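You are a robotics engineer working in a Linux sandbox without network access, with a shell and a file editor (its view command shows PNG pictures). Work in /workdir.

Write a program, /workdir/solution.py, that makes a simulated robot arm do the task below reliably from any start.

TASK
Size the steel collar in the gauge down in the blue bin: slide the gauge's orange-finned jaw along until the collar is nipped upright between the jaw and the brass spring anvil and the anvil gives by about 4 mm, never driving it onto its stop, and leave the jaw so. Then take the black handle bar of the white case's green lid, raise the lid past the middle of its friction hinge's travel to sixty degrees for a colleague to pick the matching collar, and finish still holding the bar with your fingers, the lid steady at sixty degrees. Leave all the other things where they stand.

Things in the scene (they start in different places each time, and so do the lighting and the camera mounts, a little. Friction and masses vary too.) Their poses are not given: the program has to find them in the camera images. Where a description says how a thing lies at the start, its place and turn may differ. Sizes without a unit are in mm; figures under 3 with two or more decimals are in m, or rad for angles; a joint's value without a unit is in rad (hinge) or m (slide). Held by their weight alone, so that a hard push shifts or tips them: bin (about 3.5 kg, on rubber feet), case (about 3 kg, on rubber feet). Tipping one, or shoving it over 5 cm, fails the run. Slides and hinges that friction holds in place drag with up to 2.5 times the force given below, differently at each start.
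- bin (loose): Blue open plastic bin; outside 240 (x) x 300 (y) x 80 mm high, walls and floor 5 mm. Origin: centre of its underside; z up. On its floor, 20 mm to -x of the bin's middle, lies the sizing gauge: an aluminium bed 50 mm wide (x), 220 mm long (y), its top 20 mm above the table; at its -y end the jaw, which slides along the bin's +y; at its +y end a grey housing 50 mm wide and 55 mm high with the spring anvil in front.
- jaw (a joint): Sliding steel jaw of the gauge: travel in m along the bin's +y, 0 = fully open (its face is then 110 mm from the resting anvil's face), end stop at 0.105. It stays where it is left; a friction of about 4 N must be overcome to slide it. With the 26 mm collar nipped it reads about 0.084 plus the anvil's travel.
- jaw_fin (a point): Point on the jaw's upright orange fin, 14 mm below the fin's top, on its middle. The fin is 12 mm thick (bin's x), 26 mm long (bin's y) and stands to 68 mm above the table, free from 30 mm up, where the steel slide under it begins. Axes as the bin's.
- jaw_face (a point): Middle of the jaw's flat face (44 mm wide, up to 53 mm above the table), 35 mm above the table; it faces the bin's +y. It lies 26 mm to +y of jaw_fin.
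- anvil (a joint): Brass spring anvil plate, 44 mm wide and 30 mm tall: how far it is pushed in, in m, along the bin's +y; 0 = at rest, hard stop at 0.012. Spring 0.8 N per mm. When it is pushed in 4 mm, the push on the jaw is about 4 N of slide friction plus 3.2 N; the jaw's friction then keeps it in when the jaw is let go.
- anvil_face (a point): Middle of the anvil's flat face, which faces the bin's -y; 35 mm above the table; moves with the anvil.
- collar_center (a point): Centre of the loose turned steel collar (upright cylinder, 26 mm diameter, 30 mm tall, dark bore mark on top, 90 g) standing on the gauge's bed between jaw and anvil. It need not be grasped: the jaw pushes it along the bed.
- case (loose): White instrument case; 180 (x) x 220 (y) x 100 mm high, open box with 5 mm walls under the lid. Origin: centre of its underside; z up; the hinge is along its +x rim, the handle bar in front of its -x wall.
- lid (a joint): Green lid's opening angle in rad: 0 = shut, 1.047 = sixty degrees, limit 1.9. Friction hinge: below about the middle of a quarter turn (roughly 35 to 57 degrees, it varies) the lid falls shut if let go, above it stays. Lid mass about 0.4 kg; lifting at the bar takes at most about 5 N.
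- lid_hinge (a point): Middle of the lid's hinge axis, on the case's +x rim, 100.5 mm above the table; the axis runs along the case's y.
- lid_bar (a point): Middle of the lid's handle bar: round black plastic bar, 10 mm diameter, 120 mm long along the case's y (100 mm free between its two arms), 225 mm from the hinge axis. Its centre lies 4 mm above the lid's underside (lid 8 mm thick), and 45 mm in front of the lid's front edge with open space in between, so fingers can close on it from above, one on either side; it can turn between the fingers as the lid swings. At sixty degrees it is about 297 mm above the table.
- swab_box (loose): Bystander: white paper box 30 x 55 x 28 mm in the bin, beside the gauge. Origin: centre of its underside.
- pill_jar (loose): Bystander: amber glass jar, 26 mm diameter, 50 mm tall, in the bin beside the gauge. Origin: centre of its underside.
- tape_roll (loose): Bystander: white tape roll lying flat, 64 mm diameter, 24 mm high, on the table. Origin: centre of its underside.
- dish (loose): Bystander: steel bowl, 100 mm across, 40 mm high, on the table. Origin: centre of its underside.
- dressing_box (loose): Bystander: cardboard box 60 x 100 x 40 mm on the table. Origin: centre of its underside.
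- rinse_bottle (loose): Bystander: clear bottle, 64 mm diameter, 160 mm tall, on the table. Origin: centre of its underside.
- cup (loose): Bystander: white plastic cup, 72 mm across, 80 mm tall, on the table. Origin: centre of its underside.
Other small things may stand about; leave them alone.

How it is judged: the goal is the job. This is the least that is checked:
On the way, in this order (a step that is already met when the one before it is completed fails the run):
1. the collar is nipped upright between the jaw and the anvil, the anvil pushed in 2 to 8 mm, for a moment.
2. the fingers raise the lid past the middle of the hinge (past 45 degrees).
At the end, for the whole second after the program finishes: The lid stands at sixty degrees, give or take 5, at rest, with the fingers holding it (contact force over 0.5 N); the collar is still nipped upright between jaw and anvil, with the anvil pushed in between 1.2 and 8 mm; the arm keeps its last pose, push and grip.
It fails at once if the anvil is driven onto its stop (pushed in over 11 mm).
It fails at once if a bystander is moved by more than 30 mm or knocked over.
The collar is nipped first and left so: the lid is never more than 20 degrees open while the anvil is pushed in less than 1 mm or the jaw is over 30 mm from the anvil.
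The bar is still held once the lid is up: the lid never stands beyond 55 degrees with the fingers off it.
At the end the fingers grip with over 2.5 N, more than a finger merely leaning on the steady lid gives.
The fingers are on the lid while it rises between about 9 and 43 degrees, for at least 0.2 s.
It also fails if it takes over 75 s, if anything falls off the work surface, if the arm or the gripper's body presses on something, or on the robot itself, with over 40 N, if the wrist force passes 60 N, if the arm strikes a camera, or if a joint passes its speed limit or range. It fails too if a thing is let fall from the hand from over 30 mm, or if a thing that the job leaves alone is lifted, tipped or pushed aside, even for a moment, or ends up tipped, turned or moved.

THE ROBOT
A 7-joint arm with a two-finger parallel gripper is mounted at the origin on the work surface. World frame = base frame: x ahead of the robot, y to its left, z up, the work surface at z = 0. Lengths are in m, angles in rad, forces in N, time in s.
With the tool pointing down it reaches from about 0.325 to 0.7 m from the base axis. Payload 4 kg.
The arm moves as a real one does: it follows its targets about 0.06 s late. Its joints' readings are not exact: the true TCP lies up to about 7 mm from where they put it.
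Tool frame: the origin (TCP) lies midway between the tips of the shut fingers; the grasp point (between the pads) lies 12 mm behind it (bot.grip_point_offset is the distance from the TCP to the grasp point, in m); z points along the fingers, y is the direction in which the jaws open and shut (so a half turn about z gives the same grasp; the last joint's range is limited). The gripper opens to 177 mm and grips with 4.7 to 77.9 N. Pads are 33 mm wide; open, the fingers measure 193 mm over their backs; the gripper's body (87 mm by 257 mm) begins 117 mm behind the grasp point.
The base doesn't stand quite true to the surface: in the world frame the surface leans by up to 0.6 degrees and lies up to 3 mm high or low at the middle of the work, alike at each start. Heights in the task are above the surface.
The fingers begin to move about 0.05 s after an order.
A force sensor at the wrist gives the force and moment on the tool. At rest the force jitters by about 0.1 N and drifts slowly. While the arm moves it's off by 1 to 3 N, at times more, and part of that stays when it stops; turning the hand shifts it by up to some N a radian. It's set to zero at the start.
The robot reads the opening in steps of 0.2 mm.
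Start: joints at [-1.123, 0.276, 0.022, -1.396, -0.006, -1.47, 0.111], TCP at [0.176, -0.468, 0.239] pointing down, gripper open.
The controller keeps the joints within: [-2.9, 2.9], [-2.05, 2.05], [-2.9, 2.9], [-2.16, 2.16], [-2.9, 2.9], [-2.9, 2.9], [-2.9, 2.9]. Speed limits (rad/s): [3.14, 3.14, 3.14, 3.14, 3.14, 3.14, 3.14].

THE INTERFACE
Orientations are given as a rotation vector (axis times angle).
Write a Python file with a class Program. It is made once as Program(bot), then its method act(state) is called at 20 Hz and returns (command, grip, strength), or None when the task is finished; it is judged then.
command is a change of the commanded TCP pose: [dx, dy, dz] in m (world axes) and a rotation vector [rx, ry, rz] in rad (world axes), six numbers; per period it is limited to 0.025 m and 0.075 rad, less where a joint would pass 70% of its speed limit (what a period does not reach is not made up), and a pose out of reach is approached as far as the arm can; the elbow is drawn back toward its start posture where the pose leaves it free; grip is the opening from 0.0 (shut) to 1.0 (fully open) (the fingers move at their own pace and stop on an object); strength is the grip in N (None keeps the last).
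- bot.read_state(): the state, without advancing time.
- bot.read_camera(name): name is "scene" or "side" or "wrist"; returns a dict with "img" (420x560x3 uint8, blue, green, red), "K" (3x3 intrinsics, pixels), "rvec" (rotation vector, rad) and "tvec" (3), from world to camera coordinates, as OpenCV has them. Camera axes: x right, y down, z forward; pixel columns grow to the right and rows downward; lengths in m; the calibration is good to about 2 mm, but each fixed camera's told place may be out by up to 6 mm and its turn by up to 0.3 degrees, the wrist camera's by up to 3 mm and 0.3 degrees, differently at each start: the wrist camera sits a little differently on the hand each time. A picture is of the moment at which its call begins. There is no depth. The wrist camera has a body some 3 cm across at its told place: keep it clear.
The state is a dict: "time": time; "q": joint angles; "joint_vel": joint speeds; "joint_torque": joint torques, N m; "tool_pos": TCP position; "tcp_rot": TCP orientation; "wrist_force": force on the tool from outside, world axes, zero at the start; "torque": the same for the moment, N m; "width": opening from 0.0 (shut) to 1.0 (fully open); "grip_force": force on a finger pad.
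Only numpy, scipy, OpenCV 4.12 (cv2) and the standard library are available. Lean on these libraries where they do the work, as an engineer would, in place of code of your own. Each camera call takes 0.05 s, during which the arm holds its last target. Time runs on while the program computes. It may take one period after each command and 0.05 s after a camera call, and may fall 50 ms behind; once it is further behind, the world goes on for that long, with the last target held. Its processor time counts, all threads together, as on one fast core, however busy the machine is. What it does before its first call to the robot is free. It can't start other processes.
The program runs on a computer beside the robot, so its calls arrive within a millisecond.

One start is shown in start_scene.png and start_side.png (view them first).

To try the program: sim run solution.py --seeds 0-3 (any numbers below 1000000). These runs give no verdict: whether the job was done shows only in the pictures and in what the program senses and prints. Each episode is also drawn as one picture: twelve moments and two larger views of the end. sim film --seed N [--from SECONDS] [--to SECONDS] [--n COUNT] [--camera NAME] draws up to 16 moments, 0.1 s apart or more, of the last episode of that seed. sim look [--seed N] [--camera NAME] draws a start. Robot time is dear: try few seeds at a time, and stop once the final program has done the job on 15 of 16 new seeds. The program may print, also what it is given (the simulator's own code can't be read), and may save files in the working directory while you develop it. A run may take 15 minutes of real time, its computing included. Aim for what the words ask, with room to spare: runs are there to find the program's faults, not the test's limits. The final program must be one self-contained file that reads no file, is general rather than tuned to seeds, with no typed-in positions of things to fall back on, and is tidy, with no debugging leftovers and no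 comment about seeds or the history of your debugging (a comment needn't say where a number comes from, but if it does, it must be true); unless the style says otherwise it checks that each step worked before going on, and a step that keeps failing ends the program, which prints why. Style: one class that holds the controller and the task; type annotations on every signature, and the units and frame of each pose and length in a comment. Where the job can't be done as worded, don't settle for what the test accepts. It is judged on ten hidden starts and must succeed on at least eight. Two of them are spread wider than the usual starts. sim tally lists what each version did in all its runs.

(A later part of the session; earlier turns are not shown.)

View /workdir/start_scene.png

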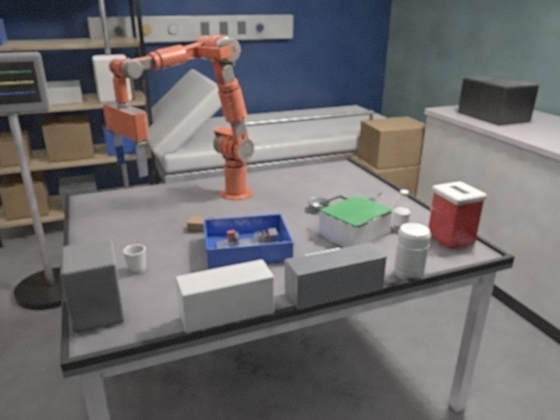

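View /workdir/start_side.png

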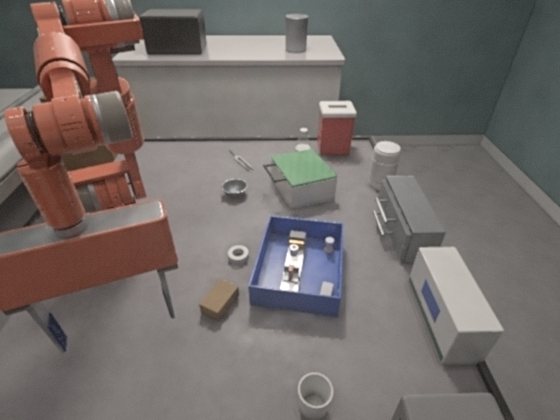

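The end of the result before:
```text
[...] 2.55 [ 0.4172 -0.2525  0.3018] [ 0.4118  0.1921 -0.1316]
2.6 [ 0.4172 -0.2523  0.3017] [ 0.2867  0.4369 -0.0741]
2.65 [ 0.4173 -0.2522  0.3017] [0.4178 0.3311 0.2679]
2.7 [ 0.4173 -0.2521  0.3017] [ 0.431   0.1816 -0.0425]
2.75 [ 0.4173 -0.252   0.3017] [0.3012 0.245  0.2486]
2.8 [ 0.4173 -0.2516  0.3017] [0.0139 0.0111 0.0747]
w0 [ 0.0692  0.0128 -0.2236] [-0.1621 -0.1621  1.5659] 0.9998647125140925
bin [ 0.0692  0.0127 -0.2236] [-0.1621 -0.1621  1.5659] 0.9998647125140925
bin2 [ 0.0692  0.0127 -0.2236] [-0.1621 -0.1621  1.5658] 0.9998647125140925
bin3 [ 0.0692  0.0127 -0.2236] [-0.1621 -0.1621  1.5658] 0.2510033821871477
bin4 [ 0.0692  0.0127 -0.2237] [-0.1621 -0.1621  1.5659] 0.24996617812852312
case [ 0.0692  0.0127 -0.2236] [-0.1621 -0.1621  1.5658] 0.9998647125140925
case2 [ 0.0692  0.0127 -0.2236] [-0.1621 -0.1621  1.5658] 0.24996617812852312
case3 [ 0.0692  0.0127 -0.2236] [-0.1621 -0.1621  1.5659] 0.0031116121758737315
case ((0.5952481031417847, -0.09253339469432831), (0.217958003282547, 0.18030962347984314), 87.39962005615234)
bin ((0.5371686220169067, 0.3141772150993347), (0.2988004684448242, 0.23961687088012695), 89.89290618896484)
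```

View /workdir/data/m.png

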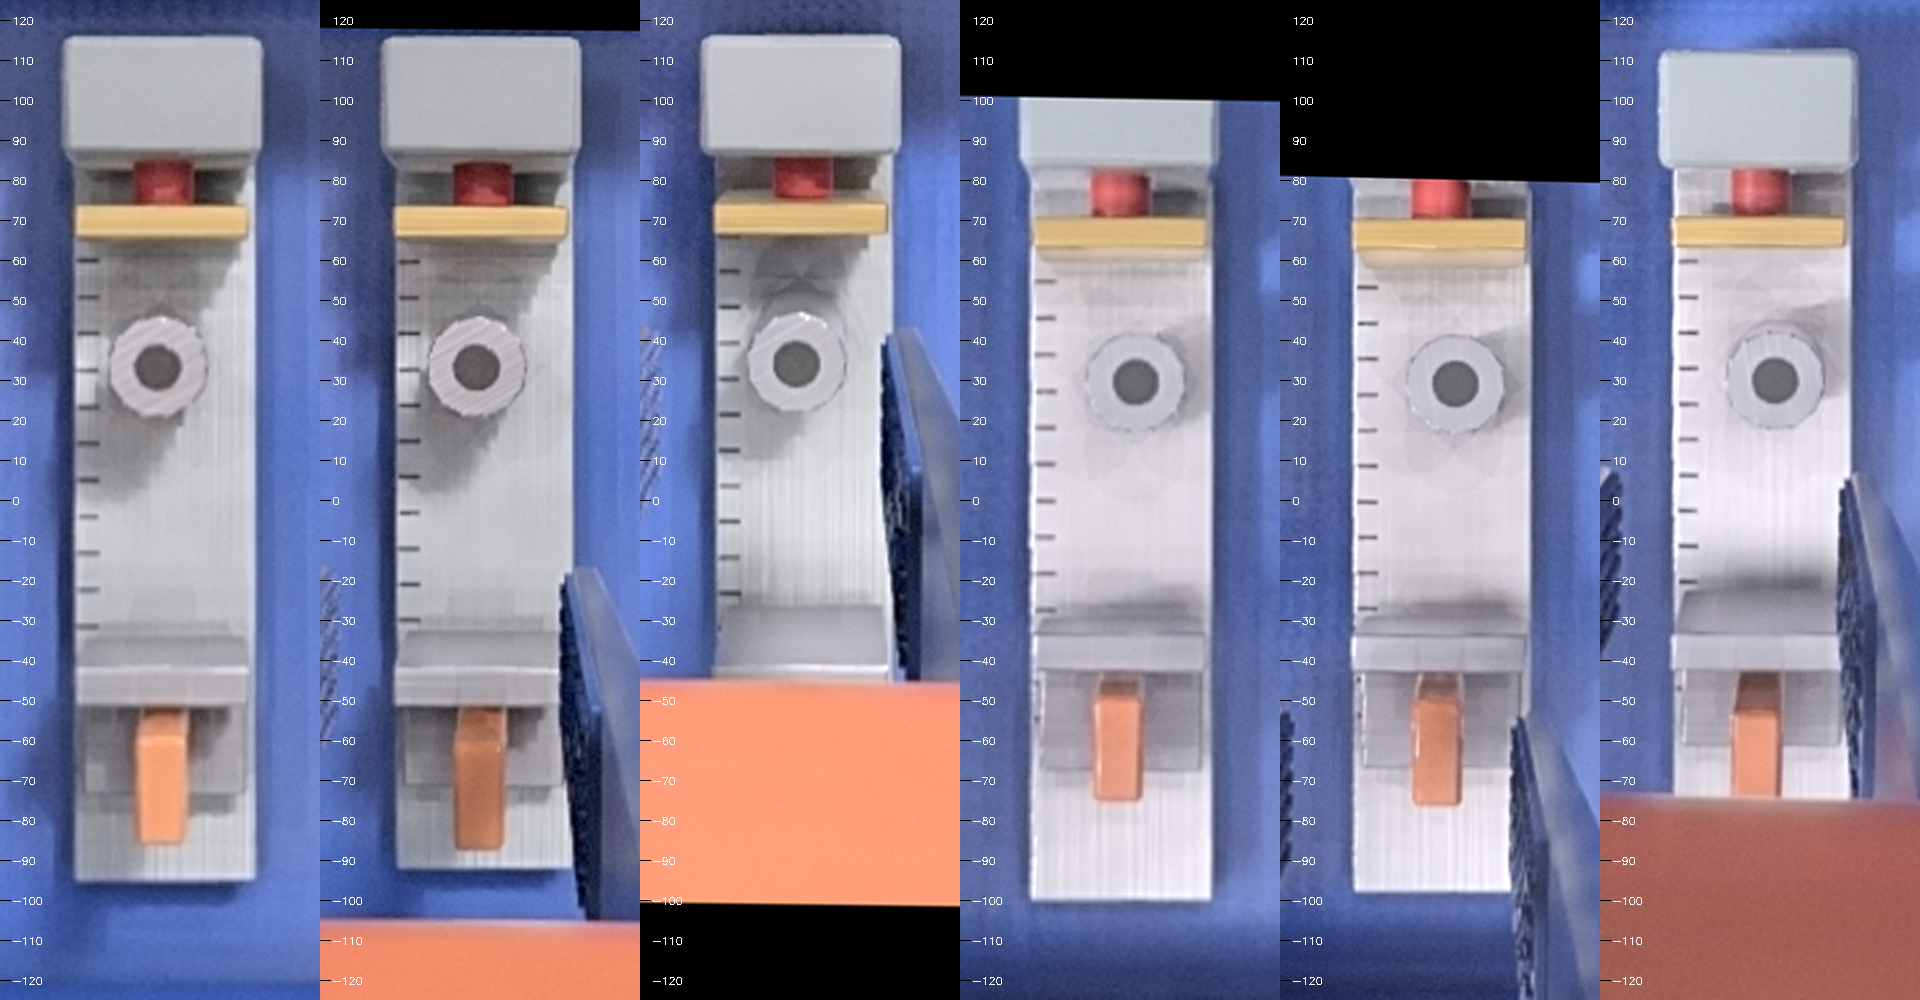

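```bash
cd /workdir; cat > dev/k.py <<'E'
import pickle,glob,numpy as np
from scipy.spatial.transform import Rotation as R
from scipy.optimize import least_squares
L=sum([pickle.load(open(f,'rb'))[1][::5] for f in glob.glob('data/p1*.pkl')],[])
import itertools
for sg in itertools.product([1,-1],repeat=2):
  A=[];b=[]
  for l in L:
    q=l['q'];r=R.from_euler('ZY',q[:2]);r2=r*R.from_euler('ZY',[q[2],sg[0]*q[3]]);r3=r2*R.from_euler('ZY',[q[4],sg[1]*q[5]])
    A.append(np.c_[[0,0,1],r.apply([0,0,1]),r2.apply([0,0,1]),r3.apply([0,0,1])]);b.append(l['tool_pos'])
  x,res,_,_=np.linalg.lstsq(np.vstack(A),np.hstack(b),rcond=None);print(sg,x,res)
for f in glob.glob('data/p1*.pkl'):
  log=pickle.load(open(f,'rb'))[1]
  w=[(round(l['time'],2),round(l['width']*177,1)) for l in log if 6<l['time']<8.5];print(w)
E
python3 dev/k.py
```

```text
(1, 1) [-1.00391797  1.74798848 -0.220649    0.3768835 ] [1.49000673]
(1, -1) [-0.70660128  1.13297049 -0.19736631 -0.02736461] [1.55007913]
(-1, 1) [-0.30367956  0.62179397  0.33733015 -0.02242287] [0.27956733]
(-1, -1) [-2.72354834  0.6192631   0.3412714  -2.40164236] [0.27847874]
[(6.1, 177.0), (6.15, 177.0), (6.2, 177.0), (6.25, 177.0), (6.3, 177.0), (6.35, 177.0), (6.4, 177.0), (6.45, 177.0), (6.5, 177.0), (6.55, 177.0), (6.6, 177.0), (6.65, 177.0), (6.7, 177.0), (6.75, 177.0), (6.8, 177.0), (6.85, 177.0), (6.9, 177.0), (6.95, 177.0), (7.0, 177.0), (7.05, 177.0), (7.1, 177.0), (7.15, 177.0), (7.2, 177.0), (7.3, 177.0), (7.35, 172.8), (7.4, 164.7), (7.45, 155.3), (7.5, 145.6), (7.55, 135.7), (7.6, 125.8), (7.65, 115.8), (7.7, 105.9), (7.75, 95.8), (7.8, 85.9), (7.85, 76.0), (7.9, 65.9), (7.95, 56.0), (8.0, 48.5), (8.05, 45.7), (8.1, 44.8), (8.15, 44.4), (8.25, 44.2), (8.3, 44.2), (8.35, 44.2), (8.4, 44.2), (8.45, 44.2)]
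[(6.05, 177.0), (6.1, 177.0), (6.15, 177.0), (6.2, 177.0), (6.25, 177.0), (6.3, 177.0), (6.35, 177.0), (6.4, 177.0), (6.45, 177.0), (6.5, 177.0), (6.55, 177.0), (6.6, 177.0), (6.65, 177.0), (6.7, 177.0), (6.75, 177.0), (6.8, 177.0), (6.85, 177.0), (6.9, 177.0), (7.0, 177.0), (7.05, 172.8), (7.1, 164.7), (7.15, 155.3), (7.2, 145.6), (7.25, 135.7), (7.3, 125.8), (7.35, 115.8), (7.4, 105.9), (7.45, 95.8), (7.5, 85.9), (7.55, 76.0), (7.6, 65.9), (7.65, 56.0), (7.7, 48.5), (7.75, 45.7), (7.8, 44.8), (7.85, 44.4), (7.95, 44.2), (8.0, 44.2), (8.05, 44.2), (8.1, 44.2), (8.15, 44.2), (8.2, 44.2), (8.25, 44.2), (8.3, 44.2), (8.35, 44.2), (8.4, 44.2), (8.45, 44.2)]
```

```bash
cd /workdir; cat > dev/k.py <<'E'
import pickle,glob,numpy as np,itertools
from scipy.spatial.transform import Rotation as R
np.set_printoptions(precision=4,suppress=True)
L=sum([pickle.load(open(f,'rb'))[1][::5] for f in glob.glob('data/p1*.pkl')],[])
Q=np.array([l['q'] for l in L]);P=np.array([l['tool_pos'] for l in L]);T=R.from_rotvec([l['tcp_rot'] for l in L])
def ch(Q,sg):
    r=R.identity(len(Q));o=[]
    for i in range(7): r=r*R.from_euler('ZY'[i%2],sg[i]*Q[:,i]);o.append(r)
    return o
best=min(itertools.product([1,-1],repeat=7),key=lambda sg:(lambda d:(d*d[0].inv()).magnitude().mean())(ch(Q,sg)[-1].inv()*T))
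print(best);o=ch(Q,best)
A=np.concatenate([np.tile([0,0,1.],(len(Q),1))[...,None]]+[o[i].apply([0,0,1])[...,None] for i in(1,3,5)],2).reshape(-1,4)
print(np.linalg.lstsq(A,P.ravel(),rcond=None)[:2])
E
python3 dev/k.py
```

```text
(1, 1, 1, -1, 1, -1, 1)
(array([-2.7235,  0.6193,  0.3413, -2.4016]), array([0.2785]))
```

```bash
cd /workdir; cat >> dev/k.py <<'E'
for sg in itertools.product([1,-1],repeat=7):
    o=ch(Q,sg);d=o[-1].inv()*T;e=(d*d[0].inv()).magnitude().mean()
    if e<.02:
        A=np.concatenate([np.tile([0,0,1.],(len(Q),1))[...,None]]+[o[i].apply([0,0,1])[...,None] for i in(1,3)],2).reshape(-1,3)
        print(sg,e,np.linalg.lstsq(A,P.ravel(),rcond=None)[:2])
        A=np.concatenate([np.tile([0,0,1.],(len(Q),1))[...,None]]+[o[i].as_matrix() for i in(0,1,2,3,4)],2).reshape(-1,16)
        x=np.linalg.lstsq(A,P.ravel(),rcond=1e-4)[0];print(x,np.abs(A@x-P.ravel()).max())
E
python3 dev/k.py
```

```text
(1, 1, 1, -1, 1, -1, 1)
(array([-2.7235,  0.6193,  0.3413, -2.4016]), array([0.2785]))
(1, 1, 1, -1, 1, -1, 1) 4.093737044780516e-16 (array([-0.3174,  0.614 ,  0.3365]), array([0.2858]))
[-0.078   0.0005  0.0341 -0.078   0.001   0.0341  0.2254 -0.0015 -0.0326
  0.2254  0.0046 -0.0326  0.1877 -0.0036 -0.0554  0.1877] 0.003442483154878162
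(1, -1, 1, 1, 1, 1, 1) 0.013667924852053667 (array([ 1.043 , -0.8737, -0.2349]), array([2.0398]))
[ 0.2743  1.0286  0.0184  0.2743 -0.9965  0.0184 -0.1594  0.7254 -0.0292
 -0.1594 -0.2001 -0.0292  0.1782  0.3043 -0.0247  0.1782] 0.026909029231975135
```

```bash
cd /workdir; cat >> dev/k.py <<'E'
o=ch(Q,best)
def des(o): return np.concatenate([np.tile([0,0,1.],(len(o[0]),1))[...,None]]+[o[i].as_matrix() for i in range(7)],2)
A=des(o).reshape(-1,22);x=np.linalg.lstsq(A,P.ravel(),rcond=1e-6)[0];print(x[0],x[1:].reshape(7,3),np.abs(A@x-P.ravel()).max())
for z in(.04,.09,.28,.30,.32):
    q2,q4=np.meshgrid(np.linspace(-.5,1.8,500),np.linspace(-2.16,0,500));q=np.zeros((q2.size,7));q[:,1]=q2.ravel();q[:,3]=q4.ravel();q[:,5]=-(np.pi-q[:,1]+q[:,3])
    p=des(ch(q,best))@x;k=abs(p[:,2]-z)<.002;r=np.hypot(p[k,0],p[k,1]);print(z,r.min(),r.max())
E
python3 dev/k.py | tail -13
```

```text
 -0.1594 -0.2001 -0.0292  0.1782  0.3043 -0.0247  0.1782] 0.026909029231975135
0.1169500000000042 [[ 0.      0.0328  0.117 ]
 [-0.      0.0328  0.2243]
 [ 0.     -0.0329  0.2243]
 [-0.     -0.0329  0.1876]
 [-0.     -0.0263  0.1877]
 [ 0.     -0.0263  0.1944]
 [ 0.     -0.      0.1944]] 7.216449660063518e-16
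0.04 0.34575571387221316 0.8027207848124462
0.09 0.3115118345598639 0.7889470748958374
0.28 0.16640506395858923 0.7027186000312681
0.3 0.1638241602533976 0.6902574100260556
0.32 0.15996987842972307 0.6765123690670926
```

```bash
cd /workdir; cat > solution.py <<'E'
"""Nip the collar in the sizing gauge, then raise the case's lid to sixty degrees and hold it.

The fixed cameras say roughly where the bin and the case stand; the wrist camera measures them, the
anvil's travel and the lid's angle. In contact the hand gives way to the wrist force across the motion.

Units are m, rad, N and s. "World" is the robot's base frame. The array types are:
  Pose   [x, y, z, yaw, tilt]: the TCP in the world; it points down, its x axis at yaw from the world's
         x, and is then tilted about that axis.
  Frame  [x, y, z, yaw]: the centre of a thing's underside in the world, and its turn about z.
"""
from __future__ import annotations

from typing import Any, Generator, Optional

import cv2
import numpy as np
from scipy.optimize import least_squares
from scipy.spatial.transform import Rotation

Pose = np.ndarray
Frame = np.ndarray
View = dict[str, Any]
Command = tuple[np.ndarray, float, float]
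Steps = Generator[Command, None, Any]

# Robot.
PERIOD = 0.05                   # s
FULL_OPENING = 0.177            # m between the pads
APPROACH_OPENING = 0.036        # m between the pads on the way down to the fin or the bar
TRAVEL_HEIGHT = 0.30            # m, world z of the TCP between the things and for looking at them
EASY_REACH = 0.64               # m from the base axis, pointing down at that height
HAND_LENGTH = 0.39              # m, TCP to the wrist's pitch axis
TRAVEL_SPEED, TURN_SPEED, APPROACH_SPEED = 0.25, 0.8, 0.04      # m/s, rad/s, m/s, on average
COMPLIANCE = 0.0004             # m/s of giving way per N
FORCE_DEADBAND = 1.0            # N
BUMP_FORCE = 8.0                # N, an unexpected touch
JAM_FORCE = 25.0                # N, more than the jaw or the lid can need
LIGHT_GRIP, FIN_GRIP, BAR_GRIP = 5.0, 35.0, 15.0                # N
ATTEMPTS = 3

# Wrist picture, pixels: the gripper's body fills the bottom rows, the open fingers the lower corners.
BODY_ROW = 328
FINGER_ROW, FINGER_COLUMNS = 212, (104, 412)
SURVEY_LEAD = 0.012             # m along the tool's x from the TCP to the middle of what is seen below

# Colours: lowest and highest OpenCV HSV.
BLUE = ((100, 70, 30), (130, 255, 255))
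GREEN = ((45, 35, 40), (85, 255, 255))
ORANGE = ((3, 70, 60), (17, 255, 255))

# Bin and gauge, m, in the bin's frame.
BIN_SIZE = (0.240, 0.300, 0.080)
GAUGE_X = -0.020
FIN_THICKNESS, FIN_LENGTH, FIN_TOP = 0.012, 0.026, 0.068
FIN_TO_JAW_FACE = 0.026
FIN_GRASP_Y, FIN_GRASP_Z = -0.006, 0.042    # TCP: y from the fin's middle, clear of the jaw plate; z
COLLAR_DIAMETER, BORE_DIAMETER = 0.026, 0.012
ANVIL_TOP, ANVIL_THICKNESS = 0.050, 0.008
HOUSING_TOP = 0.055
ANVIL_GIVE, GIVE_TOLERANCE = 0.004, 0.001
STAND_OFF = 0.006               # left of the jaw's way when the resting anvil is measured
GRID = 0.00025                  # per pixel of a rectified picture

# Case, m, in the case's frame.
LID_SIZE = (0.180, 0.220, 0.1085)           # x, y, and the height of its top
HINGE = np.array([0.090, 0.0, 0.1005])
BAR_RADIUS, BAR_RISE, BAR_DIAMETER = 0.225, 0.004, 0.010        # along and off the lid from the hinge
BAR_DEPTH = 0.022               # from the fingertips to the bar's centre
LID_ANGLE, LID_TOLERANCE = np.radians(60.0), np.radians(1.5)    # rad
LID_SPEED = 0.18                # rad/s, on average


class Program:
    """The task as a generator of commands, with the controller and the vision that it uses."""

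    def __init__(self, bot: Any) -> None:
        self.bot = bot
        self.state: dict[str, Any] = {}
        self.target: Pose = np.zeros(5)         # the commanded pose
        self.opening = FULL_OPENING             # m, commanded
        self.strength = LIGHT_GRIP              # N, commanded
        self.force_zero = np.zeros(3)           # N, world: the wrist's reading with the hand free
        self.task = self._run()

    def act(self, state: dict[str, Any]) -> Optional[Command]:
        self.state = state
        try:
            return next(self.task, None)
        except RuntimeError as failure:
            print(f"stopped at {state['time']:.1f} s: {failure}")
            return None

    # ---------------------------------------------------------------- the task

    def _run(self) -> Steps:
        self.target = self._read_pose()
        rough_bin = self._spot("bin", BLUE, BIN_SIZE[2] / 2)
        rough_case = self._spot("lid", GREEN, HINGE[2])
        yield from self._move(self.target + [0, 0, TRAVEL_HEIGHT - self.target[2], 0, 0])
        yield from self._size_collar(rough_bin)
        yield from self._open_lid(rough_case)

    def _size_collar(self, rough: Frame) -> Steps:
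        """Nip the collar, let go of the jaw and see that the anvil stays pushed in."""
        frame = yield from self._survey("bin", rough, BLUE, BIN_SIZE)
        frame = self._face_gauge(frame)
        for _ in range(ATTEMPTS):
            self.opening = 1.5 * APPROACH_OPENING
            yield from self._move(self._pose_at(frame, (GAUGE_X, -0.025, 0.17)))
            view = self.bot.read_camera("wrist")
            fin_x, fin_y = self._find_fin(view, frame)
            anvil_y, _ = self._find_anvil(view, frame)
            grasp = self._pose_at(frame, (fin_x, fin_y + FIN_GRASP_Y, FIN_GRASP_Z))
            if (yield from self._grasp(grasp, FIN_THICKNESS, FIN_GRIP)):
                break
        else:
            raise RuntimeError("could not grasp the jaw's fin")

        free_way = anvil_y - COLLAR_DIAMETER - (fin_y + FIN_TO_JAW_FACE)
        yield from self._slide(frame, free_way - STAND_OFF, 0.025)
        _, rest_span = self._find_anvil(self.bot.read_camera("wrist"), frame)
        for _ in range(ATTEMPTS):
            yield from self._press_anvil(frame, rest_span)
            yield from self._release()
            view = self.bot.read_camera("wrist")
            anvil_y, span = self._find_anvil(view, frame)
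            if abs(rest_span - span - ANVIL_GIVE) < GIVE_TOLERANCE:
                break
            if not (yield from self._close_on(FIN_THICKNESS, FIN_GRIP)):
                raise RuntimeError("could not take the jaw's fin again")
        else:
            raise RuntimeError(f"the anvil stays pushed in {1e3 * (rest_span - span):.1f} mm, not 4")
        if abs(anvil_y - self._find_collar(view, frame) - COLLAR_DIAMETER / 2) > 0.003:
            raise RuntimeError("the collar does not stand against the anvil")
        print(f"collar nipped, anvil pushed in {1e3 * (rest_span - span):.1f} mm")
        yield from self._rise(0.05, 2 * APPROACH_SPEED)
        yield from self._rise(TRAVEL_HEIGHT - self.target[2], TRAVEL_SPEED)

    def _press_anvil(self, frame: Frame, rest_span: float) -> Steps:
        """Slide by what the anvil still has to give, so that no single step can overshoot.

        rest_span: m from the resting anvil's face to the back of its housing.
        """
        slid = 0.0      # m along the bin's y
        for _ in range(10):
            _, span = self._find_anvil(self.bot.read_camera("wrist"), frame)
            missing = ANVIL_GIVE - max(rest_span - span, 0.0)
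            if abs(missing) < GIVE_TOLERANCE / 3:
                return
            slid += missing
            if slid > STAND_OFF + 2.5 * ANVIL_GIVE:
                raise RuntimeError("the anvil does not give where the collar should reach it")
            yield from self._slide(frame, missing, 0.01)

    def _open_lid(self, rough: Frame) -> Steps:
        """Take the bar, swing the lid up and trim its angle by sight."""
        frame = rough
        for _ in range(ATTEMPTS):
            frame = yield from self._survey("lid", frame, GREEN, LID_SIZE)
            frame = self._face_bar(frame)
            if (yield from self._grasp(self._bar_pose(frame, 0.0), BAR_DIAMETER, BAR_GRIP)):
                break
        else:
            raise RuntimeError("could not grasp the lid's bar")

        yield from self._swing(frame, 0.0, LID_ANGLE)
        for _ in range(ATTEMPTS):
            angle = self._see_lid_angle(frame)
            if abs(angle - LID_ANGLE) < LID_TOLERANCE:
                print(f"lid held at {np.degrees(angle):.1f} degrees")
                return
            yield from self._swing(frame, angle, LID_ANGLE)
        raise RuntimeError("the lid does not settle at sixty degrees")

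    def _survey(self, name: str, frame: Frame, colour: tuple, size: tuple) -> Steps:
        """Look down on a box-shaped thing until it is well in view; returns its Frame, give or take a half turn."""
        self.opening = FULL_OPENING
        for _ in range(ATTEMPTS + 1):
            pose = self._pose_at(frame, (0.0, -SURVEY_LEAD, 0.0))
            pose[:2] *= min(1.0, EASY_REACH / np.hypot(*pose[:2]))
            pose[2] = TRAVEL_HEIGHT
            yield from self._move(pose)
            frame, seen = self._fit_top(name, self.bot.read_camera("wrist"), colour, size)
            if seen > 0.4:
                return frame
        raise RuntimeError(f"the {name}'s outline does not show clearly in the wrist camera")

    # ---------------------------------------------------------------- contact

    def _grasp(self, pose: Pose, thickness: float, strength: float) -> Steps:
        """Come down to pose and close on a thing thickness m thick; returns False, backed off, if that fails."""
        clearance = 0.05    # m above pose
        self.opening, self.strength = APPROACH_OPENING, LIGHT_GRIP
        yield from self._move(pose + [0, 0, clearance, 0, 0])
        yield from self._zero_force()
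        start = self.target
        for share in self._ramp(clearance / APPROACH_SPEED):
            if np.linalg.norm(self._force()) > BUMP_FORCE:
                break
            yield self._command(start - [0, 0, share * clearance, 0, 0])
        else:
            yield from self._hold(0.3)
            if (yield from self._close_on(thickness, strength)):
                return True
            yield from self._release()
        yield from self._move(start, 2 * APPROACH_SPEED)
        return False

    def _close_on(self, thickness: float, strength: float) -> Steps:
        """Close lightly while the hand centres itself, then firmly; returns whether the thing is held."""
        across = self._rotation(self.target).as_matrix()[:, 1:2].T
        for opening in np.linspace(self.opening, 0.0, 24):
            self.opening = opening
            yield self._command(self.target + self._give(across))
        for force in np.r_[np.full(8, LIGHT_GRIP), np.linspace(LIGHT_GRIP, strength, 8), np.full(4, strength)]:
            self.strength = force
            yield self._command(self.target + self._give(across))
        return self._holds(thickness)

    def _holds(self, thickness: float) -> bool:
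        """Whether the fingers press on something thickness m thick."""
        return (abs(self.state["width"] * FULL_OPENING - thickness) < 0.004
                and self.state["grip_force"] > LIGHT_GRIP / 2)

    def _release(self) -> Steps:
        self.opening, self.strength = APPROACH_OPENING, LIGHT_GRIP
        yield from self._hold(0.8)

    def _slide(self, frame: Frame, distance: float, speed: float) -> Steps:
        """Carry the jaw distance m along the bin's y at speed m/s, giving way sideways and in height."""
        axes = self._axes(frame)
        shares = np.r_[0.0, self._ramp(abs(distance) / speed), np.ones(8)]
        for step in np.diff(shares) * distance:
            self._check_contact("fin", FIN_THICKNESS)
            yield self._command(self.target + np.r_[step * axes[1], 0, 0] + self._give(axes[[0, 2]]))

    def _swing(self, frame: Frame, start: float, end: float) -> Steps:
        """Carry the bar between two lid angles (rad), giving way along the lid and along the bar."""
        axes = self._axes(frame)
        angles = start + (end - start) * np.r_[0.0, self._ramp(abs(end - start) / LID_SPEED), np.ones(14)]
        for before, angle in zip(angles, angles[1:]):
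            self._check_contact("bar", BAR_DIAMETER)
            along_lid = -np.cos(angle) * axes[0] + np.sin(angle) * axes[2]
            step = self._bar_pose(frame, angle) - self._bar_pose(frame, before)
            yield self._command(self.target + step + self._give(np.array([along_lid, axes[1]])))
        yield from self._hold(0.3)

    def _check_contact(self, name: str, thickness: float) -> None:
        """End the task if the thing (thickness m thick) has left the fingers or is stuck."""
        if not self._holds(thickness):
            raise RuntimeError(f"the {name} slipped out of the fingers")
        if np.linalg.norm(self._force()) > JAM_FORCE:
            raise RuntimeError(f"the {name} resists with over {JAM_FORCE:.0f} N")

    def _zero_force(self) -> Steps:
        readings = []
        for _ in range(5):
            yield self._command(self.target)
            readings.append(self.state["wrist_force"])
        self.force_zero = np.mean(readings, axis=0)

    def _force(self) -> np.ndarray:
        """N on the tool, world axes."""
        return self.state["wrist_force"] - self.force_zero

    def _give(self, directions: np.ndarray) -> Pose:
        """One period's change of Pose that yields to the force along the given rows (unit vectors, world)."""
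        force = directions @ self._force()
        force -= np.clip(force, -FORCE_DEADBAND, FORCE_DEADBAND)
        return np.r_[COMPLIANCE * PERIOD * force @ directions, 0.0, 0.0]

    # ---------------------------------------------------------------- free motion

    def _command(self, pose: Pose) -> Command:
        """The command that takes the target to pose."""
        turn = self._rotation(pose) * self._rotation(self.target).inv()
        change = np.r_[pose[:3] - self.target[:3], turn.as_rotvec()]
        self.target = pose
        return change, self.opening / FULL_OPENING, self.strength

    def _hold(self, duration: float) -> Steps:
        for _ in range(round(duration / PERIOD)):
            yield self._command(self.target)

    def _glide(self, goal: Pose, speed: float) -> Steps:
        """Take the target straight to goal at speed m/s on average."""
        start, change = self.target, goal - self.target
        for share in self._ramp(max(np.linalg.norm(change[:3]) / speed, abs(change[3]) / TURN_SPEED)):
            yield self._command(start + share * change)

    def _rise(self, height: float, speed: float) -> Steps:
        """Go height m up the world's z at speed m/s."""
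        yield from self._glide(self.target + [0, 0, height, 0, 0], speed)

    def _move(self, goal: Pose, speed: float = TRAVEL_SPEED) -> Steps:
        """Go to goal at speed m/s and come to rest, making up for what the arm fell short."""
        for _ in range(ATTEMPTS):
            yield from self._glide(goal, speed)
            yield from self._hold(0.4)
            self.target = self._read_pose()
            error = goal - self.target
            if np.linalg.norm(error[:3]) < 0.0015 and np.abs(error[3:]).max() < 0.01:
                return
        if np.linalg.norm(error[:3]) > 0.005 or np.abs(error[3:]).max() > 0.03:
            raise RuntimeError(f"the arm cannot reach {np.round(goal, 3)}")

    @staticmethod
    def _ramp(duration: float) -> np.ndarray:
        """A smooth rise from 0 to 1 in duration s, one value a period."""
        count = max(int(np.ceil(duration / PERIOD)), 6)
        return (1 - np.cos(np.pi * np.arange(1, count + 1) / count)) / 2

    # ---------------------------------------------------------------- geometry

    @staticmethod
    def _rotation(pose: Pose) -> Rotation:
        return Rotation.from_euler("ZX", [pose[3], np.pi + pose[4]])

    @staticmethod
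    def _wrist_yaw(yaw: float, position: np.ndarray) -> float:
        """The same yaw (rad), counted within half a turn of the arm's bearing to position (m, world)."""
        bearing = np.arctan2(position[1], position[0])
        return bearing + (yaw - bearing + np.pi) % (2 * np.pi) - np.pi

    def _read_pose(self) -> Pose:
        position = self.state["tool_pos"]
        yaw, _, roll = Rotation.from_rotvec(self.state["tcp_rot"]).as_euler("ZYX")
        return np.r_[position, self._wrist_yaw(yaw, position), roll % (2 * np.pi) - np.pi]

    @staticmethod
    def _axes(frame: Frame) -> np.ndarray:
        """Rows: the frame's x, y and z axes in the world."""
        return Rotation.from_euler("z", frame[3]).as_matrix().T

    def _to_world(self, frame: Frame, points: Any) -> np.ndarray:
        """Points (m) from the frame into the world."""
        return np.asarray(points) @ self._axes(frame) + frame[:3]

    def _pose_at(self, frame: Frame, point: Any) -> Pose:
        """TCP at point (m, in the frame), closing along the frame's x, the camera on its +y side."""
        position = self._to_world(frame, point)
        return np.r_[position, self._wrist_yaw(frame[3] + np.pi / 2, position), 0.0]

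    @staticmethod
    def _on_lid(angle: float, points: Any) -> np.ndarray:
        """Points (m from the hinge, with the lid shut) in the case's frame with the lid at angle (rad)."""
        return HINGE + Rotation.from_euler("y", angle).apply(points)

    def _bar_pose(self, frame: Frame, angle: float) -> Pose:
        """The Pose that holds the bar at a lid angle (rad); the hand leans if the raised bar is far out."""
        bar = (-BAR_RADIUS, 0.0, BAR_RISE)
        reach = np.hypot(*self._to_world(frame, self._on_lid(LID_ANGLE, bar))[:2])
        lean = max(reach - EASY_REACH, 0.0) / HAND_LENGTH * angle / LID_ANGLE
        tips = self._on_lid(angle, bar) + BAR_DEPTH * np.array([np.sin(lean), 0.0, -np.cos(lean)])
        return self._pose_at(frame, tips) - [0, 0, 0, 0, lean]

    # ---------------------------------------------------------------- vision

    @staticmethod
    def _project(view: View, points: np.ndarray) -> np.ndarray:
        """Pixels of points (m, world)."""
        rays = (Rotation.from_rotvec(np.ravel(view["rvec"])).apply(points) + np.ravel(view["tvec"])) @ view["K"].T
        return rays[:, :2] / rays[:, 2:]

    @staticmethod
    def _unproject(view: View, pixels: np.ndarray, height: float) -> np.ndarray:
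        """Where the pixels' rays meet the plane z = height (m, world)."""
        to_world = Rotation.from_rotvec(np.ravel(view["rvec"])).inv()
        eye = -to_world.apply(np.ravel(view["tvec"]))
        rays = to_world.apply(np.c_[pixels, np.ones(len(pixels))] @ np.linalg.inv(view["K"]).T)
        return eye + rays * ((height - eye[2]) / rays[:, 2:])

    def _rectify(self, view: View, frame: Frame, xs: np.ndarray, ys: np.ndarray, height: float) -> np.ndarray:
        """The picture on a level grid (m, in the frame), rows along ys; black where the gripper's body is."""
        x, y = np.meshgrid(xs, ys)
        points = self._to_world(frame, np.c_[x.ravel(), y.ravel(), np.full(x.size, height)])
        pixels = self._project(view, points).reshape(*x.shape, 2).astype(np.float32)
        return cv2.remap(view["img"][:BODY_ROW], pixels, None, cv2.INTER_LINEAR)

    @staticmethod
    def _mask(image: np.ndarray, colour: tuple) -> np.ndarray:
        return cv2.inRange(cv2.cvtColor(cv2.GaussianBlur(image, (3, 3), 0), cv2.COLOR_BGR2HSV), *colour)

    @staticmethod
    def _outline(mask: np.ndarray, least_area: float) -> Optional[np.ndarray]:
        """The pixels round the largest patch of the mask, if it covers least_area pixels."""
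        contours, _ = cv2.findContours(mask, cv2.RETR_EXTERNAL, cv2.CHAIN_APPROX_NONE)
        largest = max(contours, key=cv2.contourArea, default=None)
        return None if largest is None or cv2.contourArea(largest) < least_area else largest[:, 0]

    def _spot(self, name: str, colour: tuple, height: float) -> Frame:
        """Rough Frame of the largest patch of a colour in the arm's reach, taken to lie at height (m, world)."""
        for camera in ("side", "scene"):
            view = self.bot.read_camera(camera)
            mask = self._mask(view["img"], colour)
            rows, columns = np.nonzero(mask)
            x, y, _ = self._unproject(view, np.c_[columns, rows], height).T
            outside = (x < 0.2) | (np.hypot(x, y) > 0.9) | (np.abs(y) > 0.6)
            mask[rows[outside], columns[outside]] = 0
            outline = self._outline(mask, 500)
            if outline is not None:
                centre, _, degrees = cv2.minAreaRect(self._unproject(view, outline, height)[:, :2].astype(np.float32))
                return np.r_[centre, 0.0, np.radians((degrees + 45) % 90 - 45)]
        raise RuntimeError(f"neither fixed camera shows the {name}")

    def _fit_top(self, name: str, view: View, colour: tuple, size: tuple) -> tuple[Frame, float]:
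        """Fit the top of a box (size in m) to the outline of a colour in a wrist view.

        Returns its Frame and the share of the worst seen side that the outline follows.
        """
        clear = np.zeros(view["img"].shape[:2], np.uint8)
        clear[1:FINGER_ROW, 1:-1] = clear[1:BODY_ROW, slice(*FINGER_COLUMNS)] = 255
        outline = self._outline(self._mask(view["img"], colour) & clear, 5000)
        if outline is None:
            raise RuntimeError(f"the wrist camera does not show the {name}")
        centre, _, degrees = cv2.minAreaRect(self._unproject(view, outline, size[2])[:, :2].astype(np.float32))
        outline = outline[cv2.erode(clear, None)[outline[:, 1], outline[:, 0]] > 0]
        half = np.array(size[:2]) / 2

        def in_frame(frame: Frame) -> np.ndarray:
            return ((self._unproject(view, outline, frame[2] + size[2]) - frame[:3]) @ self._axes(frame).T)[:, :2]

        def misfit(frame: Frame) -> np.ndarray:
            return (np.abs(in_frame(frame)) - half).max(axis=1)

        yaws = (np.radians([degrees, degrees + 90]) + np.pi / 2) % np.pi - np.pi / 2
        fits = [least_squares(misfit, np.r_[centre, 0.0, yaw], loss="cauchy", f_scale=0.001, max_nfev=40,
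                              bounds=([-1, -1, -0.015, -4], [1, 1, 0.015, 4])) for yaw in yaws]
        frame = min(fits, key=lambda fit: fit.cost).x
        points = in_frame(frame)
        shares = []
        for axis in (0, 1):
            for side in (-1, 1):
                along = points[np.abs(points[:, axis] - side * half[axis]) < 0.002, 1 - axis]
                shares.append(np.mean(np.histogram(along, 40, (-half[1 - axis], half[1 - axis]))[0] > 0))
        return frame, min(shares)

    def _face_gauge(self, frame: Frame) -> Frame:
        """Of the bin's two possible Frames, the one that has the fin on the gauge's line."""
        view = self.bot.read_camera("wrist")
        xs, ys = GAUGE_X + np.arange(-0.008, 0.008, 0.001), np.arange(-0.10, 0.03, 0.001)
        return max((frame, frame + [0, 0, 0, np.pi]),
                   key=lambda each: self._mask(self._rectify(view, each, xs, ys, FIN_TOP), ORANGE).sum())

    def _face_bar(self, frame: Frame) -> Frame:
        """Of the case's two possible Frames, the one with a dark bar in front of its -x wall."""
        view = self.bot.read_camera("wrist")
        xs = HINGE[0] - BAR_RADIUS + np.array([-0.011, 0.0, 0.011])
        ys = np.linspace(-0.045, 0.045, 30)
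        frames = (frame, frame + [0, 0, 0, np.pi])
        contrasts = []
        for each in frames:
            left, middle, right = self._rectify(view, each, xs, ys, HINGE[2] + BAR_RISE).mean(axis=2).T
            contrasts.append(np.median(np.abs(left + right - 2 * middle) / (left + right + 1)))
        if max(contrasts) < 0.06:
            raise RuntimeError("no bar shows in front of the lid")
        return frames[int(np.argmax(contrasts))]

    def _find_fin(self, view: View, frame: Frame) -> tuple[float, float]:
        """x and y (m, bin's frame) of the fin's middle, from the rear of its top, which hides the fin's sides."""
        xs, ys = GAUGE_X + np.arange(-0.016, 0.016, GRID), np.arange(-0.11, 0.05, GRID)
        mask = self._mask(self._rectify(view, frame, xs, ys, FIN_TOP), ORANGE)
        if self._outline(mask, 0.5 * FIN_THICKNESS * FIN_LENGTH / GRID ** 2) is None:
            raise RuntimeError("the orange fin does not show on the gauge")
        rear = np.argmax(np.count_nonzero(mask, axis=1) * GRID > FIN_THICKNESS / 2)
        _, columns = np.nonzero(mask[rear:rear + round(FIN_LENGTH / 2 / GRID)])
        return xs[columns].mean(), ys[rear] + FIN_LENGTH / 2

    def _find_anvil(self, view: View, frame: Frame) -> tuple[float, float]:
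        """y (m, bin's frame) of the anvil's face, and the span (m) from there to the back of the housing."""
        offsets = np.arange(0.010, 0.019, 0.0005)       # either side of the plunger and the collar
        xs, ys = GAUGE_X + np.r_[-offsets, offsets], np.arange(0.045, 0.130, GRID)
        blue, _, red = np.median(self._rectify(view, frame, xs, ys, ANVIL_TOP), axis=1).T
        brass = red - blue
        band = np.convolve(brass, np.ones(round(ANVIL_THICKNESS / GRID)), "same").argmax()
        top = np.median(brass[max(band - 8, 0):band + 8])
        if top < 20:
            raise RuntimeError("the brass anvil does not show on the gauge")
        face = self._crossing(ys[band::-1], brass[band::-1], top / 2)

        blue, _, red = np.median(self._rectify(view, frame, xs, ys, HOUSING_TOP), axis=1).T
        grey = red - blue
        housing = np.searchsorted(ys, 0.100)
        back = self._crossing(ys[housing:], grey[housing:], (grey[housing] + grey[housing:].min()) / 2)
        return face, back - face

    @staticmethod
    def _crossing(ys: np.ndarray, values: np.ndarray, level: float) -> float:
        """The y (m) at which values first fall below level."""
        after = int(np.argmax(values < level))
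        if after == 0:
            raise RuntimeError("an edge of the anvil or its housing does not show")
        return float(np.interp(level, values[[after, after - 1]], ys[[after, after - 1]]))

    def _find_collar(self, view: View, frame: Frame) -> float:
        """y (m, bin's frame) of the bore mark on the upright collar's top."""
        xs, ys = GAUGE_X + np.arange(-0.030, 0.030, GRID), np.arange(0.025, 0.085, GRID)
        grey = cv2.cvtColor(self._rectify(view, frame, xs, ys, ANVIL_TOP), cv2.COLOR_BGR2GRAY)
        radius = round(0.35 * COLLAR_DIAMETER / GRID)
        mark = np.full((2 * radius + 1, 2 * radius + 1), 255, np.uint8)
        cv2.circle(mark, (radius, radius), round(BORE_DIAMETER / 2 / GRID), 0, -1)
        _, score, _, (_, row) = cv2.minMaxLoc(cv2.matchTemplate(grey, mark, cv2.TM_CCOEFF_NORMED))
        if score < 0.5:
            raise RuntimeError("the collar's top does not show between the jaw and the anvil")
        return ys[row + radius]

    def _see_lid_angle(self, frame: Frame) -> float:
        """The lid's angle (rad), from where the wrist camera sees its front edge."""
        view = self.bot.read_camera("wrist")
        mask = self._mask(view["img"], GREEN)
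        mask[BODY_ROW:] = 0
        outline = self._outline(mask, 3000)
        if outline is None:
            raise RuntimeError("the raised lid does not show in the wrist camera")
        green = cv2.fillPoly(np.zeros_like(mask), [outline], 1)[:FINGER_ROW]
        thickness = LID_SIZE[2] - HINGE[2]
        corners = [(x, y, z) for x in (-LID_SIZE[0], 0) for y in (-LID_SIZE[1] / 2, LID_SIZE[1] / 2)
                   for z in (0, thickness)]
        angles = np.radians(np.arange(45.0, 75.0, 0.25))
        mismatch = []
        for angle in angles:
            pixels = self._project(view, self._to_world(frame, self._on_lid(angle, corners)))
            drawn = cv2.fillConvexPoly(np.zeros_like(green), cv2.convexHull(np.rint(pixels).astype(np.int32)), 1)
            mismatch.append(np.count_nonzero(drawn != green))
        return angles[np.argmin(mismatch)]
E
cat > dev/tail.py <<'E'

import pickle as _pk, time as _t
_Base=Program
class _Bot:
    def __init__(s,b,p): s.b=b; s.p=p
    def read_camera(s,n):
        c=s.b.read_camera(n); c['name']=n; c['st']=s.p.state; s.p.shots.append(c); return c
class Program(_Base):
    def __init__(s,bot):
        s.shots=[];s.log=[];s.calls=[];super().__init__(_Bot(bot,s))
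        for n in ('_spot','_fit_top','_find_fin','_find_anvil','_find_collar','_see_lid_angle'): s._wrap(n)
    def _wrap(s,n):
        f=getattr(s,n)
        def g(*a):
            r=f(*a); s.calls.append((n,len(s.shots)-1,[x for x in a if not isinstance(x,dict)],r))
            v=np.hstack(r) if isinstance(r,tuple) else np.ravel(r)
            if VERB: print(f"{s.state['time']:.1f}",n,np.round(v,4),np.round(s._force(),1))
            return r
        setattr(s,n,g)
    def act(s,st):
        try: r=super().act(st)
        except Exception:
            import traceback;print(traceback.format_exc());r=None
        s.log.append(dict(st,target=s.target.copy(),F=s._force(),strength=s.strength,opening=s.opening))
        if r is None:
            s.bot.read_camera('side');s.bot.read_camera('scene')
            b=s.calls[0][3]; f=f'/workdir/data/{TAG}_{b[0]:.3f}_{b[1]:.3f}.pkl'; print(f)
            _pk.dump((s.shots,s.log,s.calls),open(f,'wb'))
        return r
E
cat > dev/go.sh <<'E'
#!/bin/bash
# go.sh tag seeds verbose
cd /workdir; (cat solution.py; echo "TAG='$1';VERB=${3:-1}"; cat dev/tail.py; [ -n "$4" ] && cat $4) > dev/w.py; sim run dev/w.py --seeds $2
E
chmod +x dev/go.sh
cat > dev/off.py <<'E'
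import sys;sys.path.insert(0,'/workdir')
import pickle,glob,numpy as np,time,solution as S
np.set_printoptions(precision=4,suppress=True)
for f in glob.glob('data/p1*.pkl'):
    V={c['tag']:c for c in pickle.load(open(f,'rb'))[0]}
    class B:
        def read_camera(s,n): return V[n if n!='wrist' else s.t]
    b=B();p=S.Program(b)
    print(p._spot('b',S.BLUE,.04),p._spot('l',S.GREEN,.1))
    t=time.process_time();fr,q=p._fit_top('b',V['bin'],S.BLUE,S.BIN_SIZE);print(fr,q,time.process_time()-t)
    b.t='bin';fr=p._face_gauge(fr);print(fr,p._find_fin(V['bin2'],fr),p._find_fin(V['bin'],fr),p._find_anvil(V['bin4'],fr),p._find_anvil(V['bin'],fr))
    fr,q=p._fit_top('b',V['case'],S.GREEN,S.LID_SIZE);b.t='case';print(fr,q,p._face_bar(fr))
E
python3 dev/off.py
```

```text
[ 0.5384  0.3189  0.     -0.0189] [ 0.5875 -0.0934  0.     -0.0479]
[ 0.5373  0.3137 -0.0022 -0.0013] 0.375 0.0738908519999999
[ 0.5373  0.3137 -0.0022 -0.0013] (np.float64(-0.020399736147757242), np.float64(-0.05774999999999997)) (np.float64(-0.020221035242290738), np.float64(-0.05674999999999997)) (0.06379910714285716, 0.04990625000000004) (0.06425000000000002, 0.05041666666666671)
[ 0.5954 -0.0931 -0.0032 -0.0437] 0.95 [ 0.5954 -0.0931 -0.0032 -0.0437]
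[ 0.5132 -0.1548  0.     -0.0973] [ 0.5728  0.2144  0.     -0.3545]
[ 0.5158 -0.1594 -0.0001 -0.0799] 0.0 0.06437188299999996
[ 0.5158 -0.1594 -0.0001 -0.0799] (np.float64(-0.0198975879794385), np.float64(-0.06699999999999998)) (np.float64(-0.01926822623074031), np.float64(-0.06674999999999998)) (0.06558333333333335, 0.0501510416666667) (0.06546093750000001, 0.05028906250000005)
[ 0.5717  0.2164  0.0027 -0.3509] 1.0 [ 0.5717  0.2164  0.0027 -0.3509]
```

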